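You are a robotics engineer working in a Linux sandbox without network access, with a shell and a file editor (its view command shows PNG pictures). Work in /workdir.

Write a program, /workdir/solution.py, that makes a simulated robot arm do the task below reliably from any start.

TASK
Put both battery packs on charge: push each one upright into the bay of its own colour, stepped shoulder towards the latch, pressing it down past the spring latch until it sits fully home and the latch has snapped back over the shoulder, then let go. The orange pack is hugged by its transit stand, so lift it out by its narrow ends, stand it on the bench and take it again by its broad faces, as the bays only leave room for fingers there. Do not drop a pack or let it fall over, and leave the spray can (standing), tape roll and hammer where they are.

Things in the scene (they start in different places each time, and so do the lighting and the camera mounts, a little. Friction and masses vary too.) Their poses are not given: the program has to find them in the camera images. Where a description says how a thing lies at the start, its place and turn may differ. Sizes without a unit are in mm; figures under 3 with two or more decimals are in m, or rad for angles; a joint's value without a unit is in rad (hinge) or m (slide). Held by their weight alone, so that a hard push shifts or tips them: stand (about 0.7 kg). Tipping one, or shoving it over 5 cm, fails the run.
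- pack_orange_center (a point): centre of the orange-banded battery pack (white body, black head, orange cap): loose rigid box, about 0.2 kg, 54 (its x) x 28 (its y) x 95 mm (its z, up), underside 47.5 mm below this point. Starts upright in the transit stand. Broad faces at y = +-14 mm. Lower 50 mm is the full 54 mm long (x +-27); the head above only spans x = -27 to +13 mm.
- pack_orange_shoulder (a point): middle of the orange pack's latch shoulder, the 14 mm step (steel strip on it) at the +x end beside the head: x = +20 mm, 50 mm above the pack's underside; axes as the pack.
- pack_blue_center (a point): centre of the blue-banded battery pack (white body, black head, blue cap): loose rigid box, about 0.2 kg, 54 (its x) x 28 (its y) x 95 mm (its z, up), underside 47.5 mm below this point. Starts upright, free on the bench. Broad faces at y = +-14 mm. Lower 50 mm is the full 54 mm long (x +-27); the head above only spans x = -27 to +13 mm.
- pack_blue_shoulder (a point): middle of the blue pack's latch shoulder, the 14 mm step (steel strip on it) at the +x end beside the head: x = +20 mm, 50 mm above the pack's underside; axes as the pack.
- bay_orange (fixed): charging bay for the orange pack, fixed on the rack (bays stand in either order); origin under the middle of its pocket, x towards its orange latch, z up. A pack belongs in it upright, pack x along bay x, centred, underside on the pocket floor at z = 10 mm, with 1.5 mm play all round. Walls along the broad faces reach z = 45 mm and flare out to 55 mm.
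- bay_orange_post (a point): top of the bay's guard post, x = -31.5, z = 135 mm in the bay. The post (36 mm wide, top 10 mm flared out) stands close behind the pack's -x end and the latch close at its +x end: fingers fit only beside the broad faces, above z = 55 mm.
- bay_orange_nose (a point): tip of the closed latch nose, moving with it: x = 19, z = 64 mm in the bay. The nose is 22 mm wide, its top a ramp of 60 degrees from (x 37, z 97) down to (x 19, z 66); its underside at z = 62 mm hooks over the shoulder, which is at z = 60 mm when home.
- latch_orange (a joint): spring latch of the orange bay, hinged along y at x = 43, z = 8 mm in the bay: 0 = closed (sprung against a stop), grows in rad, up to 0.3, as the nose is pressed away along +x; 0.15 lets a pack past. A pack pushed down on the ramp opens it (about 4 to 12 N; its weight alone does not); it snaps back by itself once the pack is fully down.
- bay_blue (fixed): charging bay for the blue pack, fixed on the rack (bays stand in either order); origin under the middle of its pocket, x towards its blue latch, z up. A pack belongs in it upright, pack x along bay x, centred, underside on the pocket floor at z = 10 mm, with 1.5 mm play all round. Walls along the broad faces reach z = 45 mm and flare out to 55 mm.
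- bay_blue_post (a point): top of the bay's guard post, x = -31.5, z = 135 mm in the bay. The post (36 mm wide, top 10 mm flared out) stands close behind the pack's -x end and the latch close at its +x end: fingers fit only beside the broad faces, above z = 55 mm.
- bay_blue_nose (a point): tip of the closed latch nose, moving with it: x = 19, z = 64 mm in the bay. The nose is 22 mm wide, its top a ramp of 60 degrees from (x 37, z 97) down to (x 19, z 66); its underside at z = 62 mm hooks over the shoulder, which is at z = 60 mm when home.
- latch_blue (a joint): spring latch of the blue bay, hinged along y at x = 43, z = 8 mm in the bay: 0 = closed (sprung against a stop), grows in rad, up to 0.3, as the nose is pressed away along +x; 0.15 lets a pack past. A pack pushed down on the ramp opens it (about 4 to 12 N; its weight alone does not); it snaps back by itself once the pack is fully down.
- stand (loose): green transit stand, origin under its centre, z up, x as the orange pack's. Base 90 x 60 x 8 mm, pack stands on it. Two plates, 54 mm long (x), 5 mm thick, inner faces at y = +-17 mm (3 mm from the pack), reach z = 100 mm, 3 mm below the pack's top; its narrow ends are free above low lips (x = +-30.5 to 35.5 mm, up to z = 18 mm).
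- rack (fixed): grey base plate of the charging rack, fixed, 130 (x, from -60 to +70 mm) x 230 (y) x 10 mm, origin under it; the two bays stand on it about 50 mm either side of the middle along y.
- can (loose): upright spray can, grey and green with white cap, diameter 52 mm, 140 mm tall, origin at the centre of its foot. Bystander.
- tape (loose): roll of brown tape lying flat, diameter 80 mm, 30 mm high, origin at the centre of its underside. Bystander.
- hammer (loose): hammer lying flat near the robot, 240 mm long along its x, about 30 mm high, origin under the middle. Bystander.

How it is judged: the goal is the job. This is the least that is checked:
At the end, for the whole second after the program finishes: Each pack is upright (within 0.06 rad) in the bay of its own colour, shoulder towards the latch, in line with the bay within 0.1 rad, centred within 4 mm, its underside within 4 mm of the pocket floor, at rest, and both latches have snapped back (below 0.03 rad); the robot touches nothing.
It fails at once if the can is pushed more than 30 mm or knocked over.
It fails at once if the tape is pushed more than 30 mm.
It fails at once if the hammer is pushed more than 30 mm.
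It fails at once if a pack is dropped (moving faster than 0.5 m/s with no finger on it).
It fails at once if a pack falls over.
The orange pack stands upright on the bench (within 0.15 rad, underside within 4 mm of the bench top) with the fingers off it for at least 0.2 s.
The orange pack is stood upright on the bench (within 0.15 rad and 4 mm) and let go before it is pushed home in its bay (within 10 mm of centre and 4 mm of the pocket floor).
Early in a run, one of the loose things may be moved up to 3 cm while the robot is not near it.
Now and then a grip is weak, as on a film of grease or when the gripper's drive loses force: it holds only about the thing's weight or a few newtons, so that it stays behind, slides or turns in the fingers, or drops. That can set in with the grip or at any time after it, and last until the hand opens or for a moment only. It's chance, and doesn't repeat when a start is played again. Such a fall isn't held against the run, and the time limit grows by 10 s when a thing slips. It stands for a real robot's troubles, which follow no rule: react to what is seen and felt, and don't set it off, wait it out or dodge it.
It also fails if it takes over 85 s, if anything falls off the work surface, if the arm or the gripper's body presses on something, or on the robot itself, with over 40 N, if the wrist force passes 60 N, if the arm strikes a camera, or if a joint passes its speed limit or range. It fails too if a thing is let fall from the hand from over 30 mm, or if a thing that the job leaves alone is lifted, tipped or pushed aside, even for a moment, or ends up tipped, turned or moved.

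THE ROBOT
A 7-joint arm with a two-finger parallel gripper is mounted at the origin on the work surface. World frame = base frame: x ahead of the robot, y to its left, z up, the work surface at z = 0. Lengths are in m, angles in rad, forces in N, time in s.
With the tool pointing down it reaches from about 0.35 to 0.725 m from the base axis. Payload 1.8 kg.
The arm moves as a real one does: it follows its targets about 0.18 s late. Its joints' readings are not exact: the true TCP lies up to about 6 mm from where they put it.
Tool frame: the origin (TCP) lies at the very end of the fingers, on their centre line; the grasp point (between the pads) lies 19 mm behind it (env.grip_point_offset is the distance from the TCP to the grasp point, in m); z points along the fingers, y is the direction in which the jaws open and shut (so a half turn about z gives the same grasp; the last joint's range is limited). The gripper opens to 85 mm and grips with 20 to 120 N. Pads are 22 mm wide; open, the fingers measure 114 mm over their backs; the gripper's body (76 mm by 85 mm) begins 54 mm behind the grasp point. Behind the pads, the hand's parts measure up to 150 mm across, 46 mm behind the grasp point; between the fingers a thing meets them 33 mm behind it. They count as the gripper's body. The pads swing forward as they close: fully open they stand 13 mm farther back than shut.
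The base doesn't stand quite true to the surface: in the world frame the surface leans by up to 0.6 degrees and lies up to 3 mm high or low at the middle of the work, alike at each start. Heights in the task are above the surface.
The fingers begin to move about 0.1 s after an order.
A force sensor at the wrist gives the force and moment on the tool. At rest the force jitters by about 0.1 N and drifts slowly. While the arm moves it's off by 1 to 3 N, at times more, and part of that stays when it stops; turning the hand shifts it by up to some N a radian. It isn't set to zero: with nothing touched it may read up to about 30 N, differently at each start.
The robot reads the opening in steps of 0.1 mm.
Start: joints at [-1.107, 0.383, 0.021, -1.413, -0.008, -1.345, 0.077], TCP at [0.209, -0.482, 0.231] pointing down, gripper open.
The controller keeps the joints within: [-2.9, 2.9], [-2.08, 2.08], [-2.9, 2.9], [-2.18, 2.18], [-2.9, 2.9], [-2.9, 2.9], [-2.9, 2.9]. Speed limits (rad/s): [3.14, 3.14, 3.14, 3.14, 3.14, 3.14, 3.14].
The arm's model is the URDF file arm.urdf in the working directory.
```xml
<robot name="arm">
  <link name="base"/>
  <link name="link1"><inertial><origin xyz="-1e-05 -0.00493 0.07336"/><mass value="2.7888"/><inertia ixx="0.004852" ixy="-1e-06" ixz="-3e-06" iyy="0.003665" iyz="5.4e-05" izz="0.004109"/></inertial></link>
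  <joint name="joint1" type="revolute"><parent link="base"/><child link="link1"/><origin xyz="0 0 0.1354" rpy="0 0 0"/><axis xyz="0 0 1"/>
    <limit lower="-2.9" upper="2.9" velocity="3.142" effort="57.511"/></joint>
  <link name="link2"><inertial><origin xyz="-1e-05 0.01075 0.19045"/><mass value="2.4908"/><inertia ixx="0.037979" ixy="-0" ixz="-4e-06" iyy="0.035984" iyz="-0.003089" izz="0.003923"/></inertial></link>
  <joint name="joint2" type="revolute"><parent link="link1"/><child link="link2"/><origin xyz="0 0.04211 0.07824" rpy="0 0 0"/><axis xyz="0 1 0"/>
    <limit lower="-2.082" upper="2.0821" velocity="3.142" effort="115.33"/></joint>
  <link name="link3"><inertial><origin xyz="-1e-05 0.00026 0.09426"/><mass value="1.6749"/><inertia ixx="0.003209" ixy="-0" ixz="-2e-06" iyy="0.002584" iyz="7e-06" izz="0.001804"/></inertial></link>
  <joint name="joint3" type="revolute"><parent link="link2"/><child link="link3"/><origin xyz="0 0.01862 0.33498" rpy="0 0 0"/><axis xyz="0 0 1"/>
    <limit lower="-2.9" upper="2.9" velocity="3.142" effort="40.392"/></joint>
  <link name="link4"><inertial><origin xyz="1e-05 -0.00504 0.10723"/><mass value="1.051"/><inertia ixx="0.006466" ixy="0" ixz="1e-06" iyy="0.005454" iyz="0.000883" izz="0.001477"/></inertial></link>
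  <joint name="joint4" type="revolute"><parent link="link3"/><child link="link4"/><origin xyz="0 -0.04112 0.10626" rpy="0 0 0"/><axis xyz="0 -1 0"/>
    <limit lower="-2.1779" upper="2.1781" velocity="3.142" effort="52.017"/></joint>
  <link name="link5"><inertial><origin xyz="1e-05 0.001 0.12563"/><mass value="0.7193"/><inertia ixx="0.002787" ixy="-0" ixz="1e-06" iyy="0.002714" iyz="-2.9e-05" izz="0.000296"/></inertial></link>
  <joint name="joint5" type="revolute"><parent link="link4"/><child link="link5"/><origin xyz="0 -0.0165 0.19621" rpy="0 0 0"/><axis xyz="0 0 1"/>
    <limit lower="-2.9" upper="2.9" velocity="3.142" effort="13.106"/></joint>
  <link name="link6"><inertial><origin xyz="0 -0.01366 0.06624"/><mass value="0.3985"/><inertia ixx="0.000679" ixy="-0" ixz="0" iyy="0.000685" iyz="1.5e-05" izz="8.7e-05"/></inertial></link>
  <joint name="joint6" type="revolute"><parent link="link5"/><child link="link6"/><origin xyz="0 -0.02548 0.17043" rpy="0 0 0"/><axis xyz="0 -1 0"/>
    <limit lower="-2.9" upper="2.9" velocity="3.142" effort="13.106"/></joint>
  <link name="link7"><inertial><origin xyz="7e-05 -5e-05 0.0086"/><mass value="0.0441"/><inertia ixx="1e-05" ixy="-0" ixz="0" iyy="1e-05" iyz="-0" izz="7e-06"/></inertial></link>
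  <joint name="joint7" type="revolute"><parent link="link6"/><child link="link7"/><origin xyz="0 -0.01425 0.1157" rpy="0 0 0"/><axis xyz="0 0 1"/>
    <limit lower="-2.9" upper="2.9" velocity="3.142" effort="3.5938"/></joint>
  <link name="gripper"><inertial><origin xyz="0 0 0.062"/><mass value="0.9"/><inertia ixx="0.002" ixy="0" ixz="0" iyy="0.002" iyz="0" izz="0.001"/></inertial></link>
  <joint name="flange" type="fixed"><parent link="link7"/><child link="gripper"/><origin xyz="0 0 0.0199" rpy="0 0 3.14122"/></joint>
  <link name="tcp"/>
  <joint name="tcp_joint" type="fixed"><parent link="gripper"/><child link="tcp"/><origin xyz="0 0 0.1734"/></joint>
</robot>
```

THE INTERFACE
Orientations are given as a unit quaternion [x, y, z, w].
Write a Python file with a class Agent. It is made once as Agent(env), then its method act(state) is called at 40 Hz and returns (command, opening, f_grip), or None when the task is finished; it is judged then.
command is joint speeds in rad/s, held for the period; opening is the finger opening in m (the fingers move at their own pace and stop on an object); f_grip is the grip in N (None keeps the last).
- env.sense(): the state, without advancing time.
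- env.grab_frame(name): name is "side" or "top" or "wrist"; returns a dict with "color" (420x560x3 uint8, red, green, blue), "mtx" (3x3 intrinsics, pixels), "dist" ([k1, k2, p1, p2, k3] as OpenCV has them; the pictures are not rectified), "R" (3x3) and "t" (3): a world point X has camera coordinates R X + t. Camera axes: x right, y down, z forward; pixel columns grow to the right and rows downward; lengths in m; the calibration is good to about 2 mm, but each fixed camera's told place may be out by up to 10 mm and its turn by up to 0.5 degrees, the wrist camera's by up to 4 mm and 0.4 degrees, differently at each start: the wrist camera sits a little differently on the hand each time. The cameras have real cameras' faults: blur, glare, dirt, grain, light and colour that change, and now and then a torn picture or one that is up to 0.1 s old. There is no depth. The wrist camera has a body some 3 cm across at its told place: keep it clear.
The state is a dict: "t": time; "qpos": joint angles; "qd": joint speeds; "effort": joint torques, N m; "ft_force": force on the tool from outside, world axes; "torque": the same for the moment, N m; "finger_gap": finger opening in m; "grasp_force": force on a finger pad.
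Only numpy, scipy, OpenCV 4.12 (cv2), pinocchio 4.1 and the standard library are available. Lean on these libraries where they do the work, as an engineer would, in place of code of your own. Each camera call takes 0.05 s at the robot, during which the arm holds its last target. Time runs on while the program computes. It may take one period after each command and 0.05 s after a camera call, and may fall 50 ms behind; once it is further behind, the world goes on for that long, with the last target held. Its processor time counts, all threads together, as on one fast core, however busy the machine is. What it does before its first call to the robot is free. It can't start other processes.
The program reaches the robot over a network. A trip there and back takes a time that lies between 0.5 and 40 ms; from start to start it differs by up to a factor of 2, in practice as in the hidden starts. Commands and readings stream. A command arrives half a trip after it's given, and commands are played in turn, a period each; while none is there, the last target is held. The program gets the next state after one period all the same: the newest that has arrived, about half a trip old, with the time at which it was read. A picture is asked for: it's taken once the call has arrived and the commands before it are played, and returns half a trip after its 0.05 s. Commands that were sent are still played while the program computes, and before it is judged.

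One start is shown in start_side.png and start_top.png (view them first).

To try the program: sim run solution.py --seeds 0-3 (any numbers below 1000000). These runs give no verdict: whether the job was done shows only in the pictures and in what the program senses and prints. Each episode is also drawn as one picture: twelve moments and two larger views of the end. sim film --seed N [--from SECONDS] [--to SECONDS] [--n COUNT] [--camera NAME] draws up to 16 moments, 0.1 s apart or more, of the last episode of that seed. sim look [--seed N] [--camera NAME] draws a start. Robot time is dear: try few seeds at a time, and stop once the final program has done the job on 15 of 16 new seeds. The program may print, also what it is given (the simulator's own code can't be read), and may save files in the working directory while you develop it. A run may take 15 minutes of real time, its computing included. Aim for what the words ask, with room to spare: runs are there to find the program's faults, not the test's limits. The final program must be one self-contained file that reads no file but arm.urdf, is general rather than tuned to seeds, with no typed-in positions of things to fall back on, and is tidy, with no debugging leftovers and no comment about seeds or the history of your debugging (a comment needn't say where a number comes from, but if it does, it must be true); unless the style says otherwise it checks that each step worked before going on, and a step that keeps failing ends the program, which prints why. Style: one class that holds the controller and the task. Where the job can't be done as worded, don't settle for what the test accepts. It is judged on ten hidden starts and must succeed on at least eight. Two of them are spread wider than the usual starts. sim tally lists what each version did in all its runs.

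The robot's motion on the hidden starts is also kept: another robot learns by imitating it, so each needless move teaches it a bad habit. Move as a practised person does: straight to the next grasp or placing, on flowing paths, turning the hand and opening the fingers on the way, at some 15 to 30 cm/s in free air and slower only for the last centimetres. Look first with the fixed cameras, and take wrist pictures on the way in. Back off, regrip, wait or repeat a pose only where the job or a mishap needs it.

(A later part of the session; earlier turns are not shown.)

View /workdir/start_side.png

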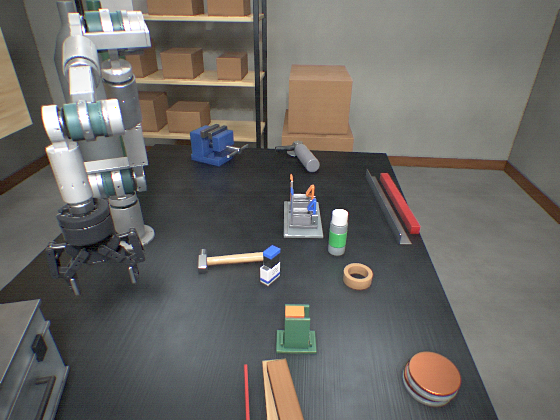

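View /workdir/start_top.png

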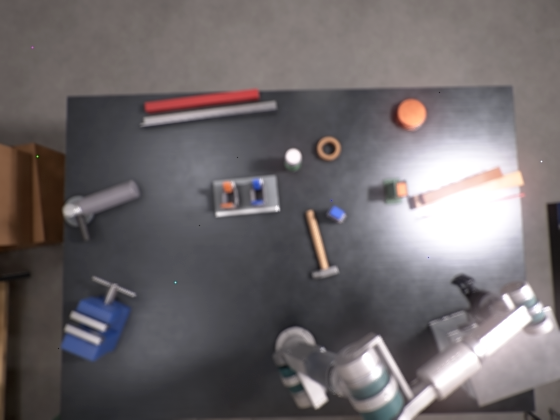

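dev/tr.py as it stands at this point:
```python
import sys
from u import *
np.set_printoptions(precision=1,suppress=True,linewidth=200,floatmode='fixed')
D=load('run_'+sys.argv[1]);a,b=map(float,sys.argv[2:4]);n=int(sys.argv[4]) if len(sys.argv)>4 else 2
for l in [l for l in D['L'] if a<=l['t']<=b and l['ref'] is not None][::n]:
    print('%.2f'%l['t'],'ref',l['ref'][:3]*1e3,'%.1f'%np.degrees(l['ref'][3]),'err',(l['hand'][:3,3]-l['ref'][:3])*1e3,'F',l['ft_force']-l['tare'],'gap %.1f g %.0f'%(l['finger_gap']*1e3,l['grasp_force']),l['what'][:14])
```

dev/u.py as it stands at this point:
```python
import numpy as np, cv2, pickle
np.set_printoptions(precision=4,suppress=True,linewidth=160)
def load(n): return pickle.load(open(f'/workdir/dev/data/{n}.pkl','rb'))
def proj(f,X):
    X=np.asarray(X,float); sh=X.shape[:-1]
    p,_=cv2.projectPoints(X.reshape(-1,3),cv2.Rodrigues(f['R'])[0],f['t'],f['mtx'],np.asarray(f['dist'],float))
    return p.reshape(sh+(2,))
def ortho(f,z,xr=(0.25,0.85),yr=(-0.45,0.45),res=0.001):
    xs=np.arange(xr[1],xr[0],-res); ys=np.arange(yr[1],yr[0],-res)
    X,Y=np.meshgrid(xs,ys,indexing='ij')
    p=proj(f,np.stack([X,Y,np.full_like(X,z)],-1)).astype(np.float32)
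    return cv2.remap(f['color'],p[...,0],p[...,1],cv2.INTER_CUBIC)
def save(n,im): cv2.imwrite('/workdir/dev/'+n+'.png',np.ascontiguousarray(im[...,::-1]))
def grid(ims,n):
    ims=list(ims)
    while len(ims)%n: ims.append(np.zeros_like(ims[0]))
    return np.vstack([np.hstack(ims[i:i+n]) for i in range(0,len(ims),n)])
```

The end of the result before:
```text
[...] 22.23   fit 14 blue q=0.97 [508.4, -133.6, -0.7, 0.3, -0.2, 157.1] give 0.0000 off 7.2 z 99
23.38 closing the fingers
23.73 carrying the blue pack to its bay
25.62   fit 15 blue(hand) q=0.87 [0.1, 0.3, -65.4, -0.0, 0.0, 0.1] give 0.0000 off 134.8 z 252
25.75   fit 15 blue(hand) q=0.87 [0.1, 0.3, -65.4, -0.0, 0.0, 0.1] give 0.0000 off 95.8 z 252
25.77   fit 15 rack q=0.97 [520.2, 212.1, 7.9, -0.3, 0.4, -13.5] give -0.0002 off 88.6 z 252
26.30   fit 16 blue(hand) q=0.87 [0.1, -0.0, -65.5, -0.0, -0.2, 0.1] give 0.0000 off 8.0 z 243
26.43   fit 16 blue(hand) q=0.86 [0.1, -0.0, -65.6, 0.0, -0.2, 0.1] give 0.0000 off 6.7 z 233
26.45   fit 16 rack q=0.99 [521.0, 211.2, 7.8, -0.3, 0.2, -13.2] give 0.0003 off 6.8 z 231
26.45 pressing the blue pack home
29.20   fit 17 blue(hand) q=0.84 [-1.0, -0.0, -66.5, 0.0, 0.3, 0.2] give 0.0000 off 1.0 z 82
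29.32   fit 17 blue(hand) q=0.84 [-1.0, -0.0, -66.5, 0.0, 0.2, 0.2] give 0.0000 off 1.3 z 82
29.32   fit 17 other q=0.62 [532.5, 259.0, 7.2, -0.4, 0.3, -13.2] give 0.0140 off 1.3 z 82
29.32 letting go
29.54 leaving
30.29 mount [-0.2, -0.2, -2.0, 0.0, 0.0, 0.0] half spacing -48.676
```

View /workdir/pics/film_29_4.png

```bash
cd /workdir/dev; python3 tr.py 4 16 23.5 8; python3 - <<'E'
from u import *
D=load('run_4')
for l in D['L']:
    if 16<l['t']<23 and round(l['t']*40)%16==0: print('%.2f'%l['t'],l['qpos'])
E
python3 vf.py 0:9,17 1:16 2:4,17 4:17
```

View /workdir/dev/w.png

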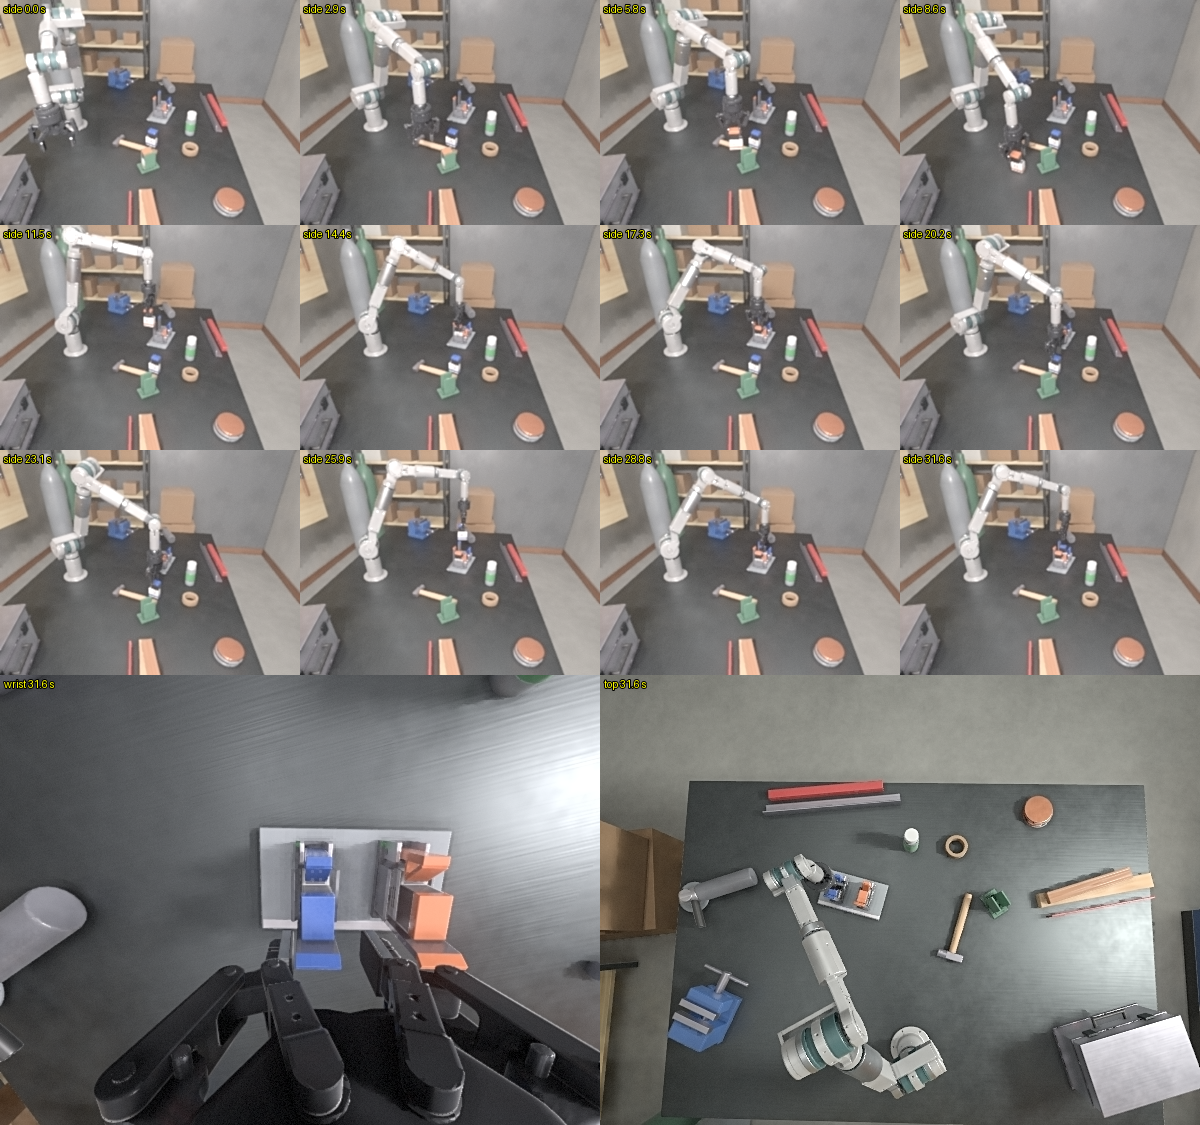

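```text
16.00 ref [506.8 164.9 104.6] -13.7 err [ -0.6  -3.4 -26.3] F [-0.2 -1.5  1.5] gap 42.0 g 0 letting go
16.20 ref [506.8 164.9 151.6] -13.7 err [ -1.6  -2.3 -53.8] F [-1.3 -0.5  0.7] gap 42.0 g 0 reaching for t
16.40 ref [506.9 149.1 168.9] -19.8 err [ -1.0  15.4 -29.7] F [-0.1 -1.2  1.7] gap 46.0 g 0 reaching for t
16.60 ref [507.1 118.1 170.5] -38.2 err [-1.9 38.6 -6.4] F [ 0.6 -4.4  1.4] gap 46.0 g 0 reaching for t
16.80 ref [507.3  86.9 170.7] -58.9 err [-2.0 39.7 -0.9] F [-0.9 -0.8  3.4] gap 46.0 g 0 reaching for t
17.00 ref [507.5  55.1 170.7] -79.5 err [-2.2 40.9 -0.6] F [-1.1 -0.9  1.9] gap 46.0 g 0 reaching for t
17.20 ref [507.7  22.9 165.8] -100.1 err [-2.2 41.7  3.7] F [-0.8  0.8  4.2] gap 46.0 g 0 reaching for t
17.40 ref [507.9 -10.1 160.8] -120.7 err [-2.0 44.5  5.0] F [-2.0 -0.4  1.4] gap 46.0 g 0 reaching for t
17.60 ref [508.1 -44.0 155.6] -141.4 err [-1.2 46.8  5.7] F [-1.5  1.7  1.5] gap 46.0 g 0 reaching for t
17.80 ref [508.4 -79.2 150.3] -162.0 err [-0.6 48.7  6.1] F [-1.5  2.1  4.0] gap 46.0 g 0 reaching for t
18.09 ref [ 508.6 -115.9  144.6] -180.5 err [-0.4 40.0  6.0] F [0.0 1.6 2.8] gap 46.0 g 0 reaching for t
18.29 ref [ 512.9 -133.4  130.4] -188.4 err [-3.2 30.7 15.0] F [-1.9  1.5 -2.6] gap 46.0 g 0 reaching for t
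18.49 ref [ 514.1 -135.0  110.4] -182.6 err [-2.7  5.3 25.1] F [-0.9  2.8  1.8] gap 46.0 g 0 reaching for t
18.69 ref [ 514.2 -135.2  100.3] -164.3 err [ 1.6  1.8 13.7] F [-2.5  4.0  1.2] gap 46.0 g 0 reaching for t
18.89 ref [ 514.2 -135.2   99.2] -143.6 err [1.1 1.0 1.4] F [-1.5  1.1  2.1] gap 46.0 g 0 reaching for t
19.09 ref [ 514.2 -135.2   99.1] -123.0 err [ 0.9  0.4 -1.5] F [-0.3  2.7  1.3] gap 46.0 g 0 reaching for t
19.29 ref [ 514.2 -135.2   99.1] -102.4 err [ 1.0  0.4 -1.9] F [-0.9  1.1  1.2] gap 46.0 g 0 reaching for t
19.49 ref [ 514.2 -135.2   99.1] -81.8 err [ 1.1  0.4 -1.9] F [-2.3  0.5  1.0] gap 46.0 g 0 reaching for t
19.69 ref [ 514.2 -135.2   99.1] -61.1 err [ 1.3  0.5 -1.8] F [-2.2 -0.6  1.5] gap 46.0 g 0 reaching for t
19.89 ref [ 514.2 -135.2   99.1] -40.5 err [ 1.2  0.5 -1.7] F [-0.7 -1.0  1.9] gap 46.0 g 0 reaching for t
20.09 ref [ 514.2 -135.2   99.1] -19.9 err [ 0.6  0.6 -1.6] F [-0.7 -1.2  1.6] gap 46.0 g 0 reaching for t
20.29 ref [ 514.2 -135.2   99.1] 0.7 err [-0.6 -3.1 -1.7] F [ 0.1 -1.2  2.7] gap 46.0 g 0 reaching for t
20.49 ref [ 514.2 -135.2   99.1] 21.4 err [-1.0 -3.8 -1.5] F [-0.9 -2.2  2.3] gap 46.0 g 0 reaching for t
20.69 ref [ 514.2 -135.2   99.1] 42.0 err [-0.9 -4.0 -1.0] F [ 0.8 -1.5  1.9] gap 46.0 g 0 reaching for t
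20.89 ref [ 514.2 -135.2   99.1] 62.6 err [-0.8 -4.0 -0.7] F [ 1.7 -0.7  1.1] gap 46.0 g 0 reaching for t
21.09 ref [ 514.2 -135.2   99.1] 83.2 err [-0.7 -4.0 -0.5] F [1.7 0.6 1.5] gap 46.0 g 0 reaching for t
21.29 ref [ 514.2 -135.2   99.1] 103.9 err [-0.7 -4.0 -0.4] F [2.2 0.9 2.7] gap 46.0 g 0 reaching for t
21.49 ref [ 514.2 -135.2   99.1] 124.5 err [-0.7 -4.0 -0.4] F [0.1 3.6 2.0] gap 46.0 g 0 reaching for t
21.69 ref [ 514.2 -135.2   99.1] 144.4 err [-0.7 -4.0 -0.4] F [1.5 1.8 1.5] gap 46.0 g 0 reaching for t
21.89 ref [ 514.2 -135.2   99.1] 155.9 err [-0.7 -4.0 -0.4] F [0.3 3.3 1.2] gap 46.0 g 0 reaching for t
22.09 ref [ 514.2 -135.2   99.1] 157.7 err [-0.7 -4.0 -0.4] F [0.6 3.3 1.5] gap 46.0 g 0 reaching for t
22.48 ref [ 511.2 -134.5  115.6] 157.3 err [  2.3  -2.0 -16.7] F [0.3 3.8 0.9] gap 46.0 g 0 reaching for t
22.68 ref [ 509.5 -134.0  105.4] 157.1 err [ 0.7 -0.1  4.4] F [ 0.3 -0.7  0.6] gap 46.0 g 0 reaching for t
22.88 ref [ 509.4 -134.0   87.4] 157.1 err [ 2.6 -1.4 22.7] F [ 0.2 -1.6  1.6] gap 46.0 g 0 reaching for t
23.07 ref [ 509.4 -134.0   69.5] 157.1 err [ 0.7 -0.6 22.9] F [-1.0 -0.7  0.1] gap 46.0 g 0 reaching for t
23.27 ref [ 509.4 -134.0   63.9] 157.1 err [-0.1 -0.0 10.0] F [0.2 0.3 0.3] gap 46.0 g 0 reaching for t
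23.48 ref [ 509.4 -134.0   63.3] 157.1 err [-0.2  0.2  1.9] F [-0.5 -0.6  0.4] gap 46.0 g 0 closing the fi
16.40 [ 0.4379  0.489  -0.0696 -1.5268  0.0225 -1.1362  0.6071]
16.80 [ 0.5819  0.5161 -0.4079 -1.4603  0.2128 -1.2105  0.74  ]
17.20 [ 0.658   0.6314 -0.7664 -1.4361  0.4499 -1.2579  1.151 ]
17.60 [ 0.6246  0.7605 -1.0024 -1.4263  0.6502 -1.3094  1.5974]
17.99 [ 0.5003  0.8166 -1.0569 -1.4178  0.7198 -1.3221  2.1033]
18.39 [ 0.3792  0.8479 -1.0548 -1.3964  0.7429 -1.3172  2.4789]
18.79 [ 0.3049  0.8309 -0.904  -1.4273  0.6666 -1.2077  2.4019]
19.19 [ 0.1551  0.6746 -0.5562 -1.491   0.3808 -1.088   1.9162]
19.59 [-0.0559  0.5598 -0.1969 -1.5592  0.122  -1.0364  1.3883]
19.99 [-0.3019  0.4953  0.1627 -1.6307 -0.0879 -1.0254  0.842 ]
20.39 [-0.5341  0.4747  0.4746 -1.6927 -0.2472 -1.0381  0.2672]
20.79 [-0.6128  0.4743  0.5849 -1.7131 -0.2982 -1.0464 -0.4038]
21.19 [-0.6281  0.4743  0.6064 -1.717  -0.308  -1.0484 -1.1141]
21.59 [-0.6309  0.4743  0.6104 -1.7177 -0.3099 -1.0488 -1.8322]
21.99 [-0.6315  0.4743  0.6112 -1.7179 -0.3102 -1.0489 -2.4906]
22.40 [-0.632   0.4743  0.6162 -1.7194 -0.3102 -1.0489 -2.6595]
22.80 [-0.6281  0.4489  0.6109 -1.7145 -0.2868 -1.0696 -2.6705]
```

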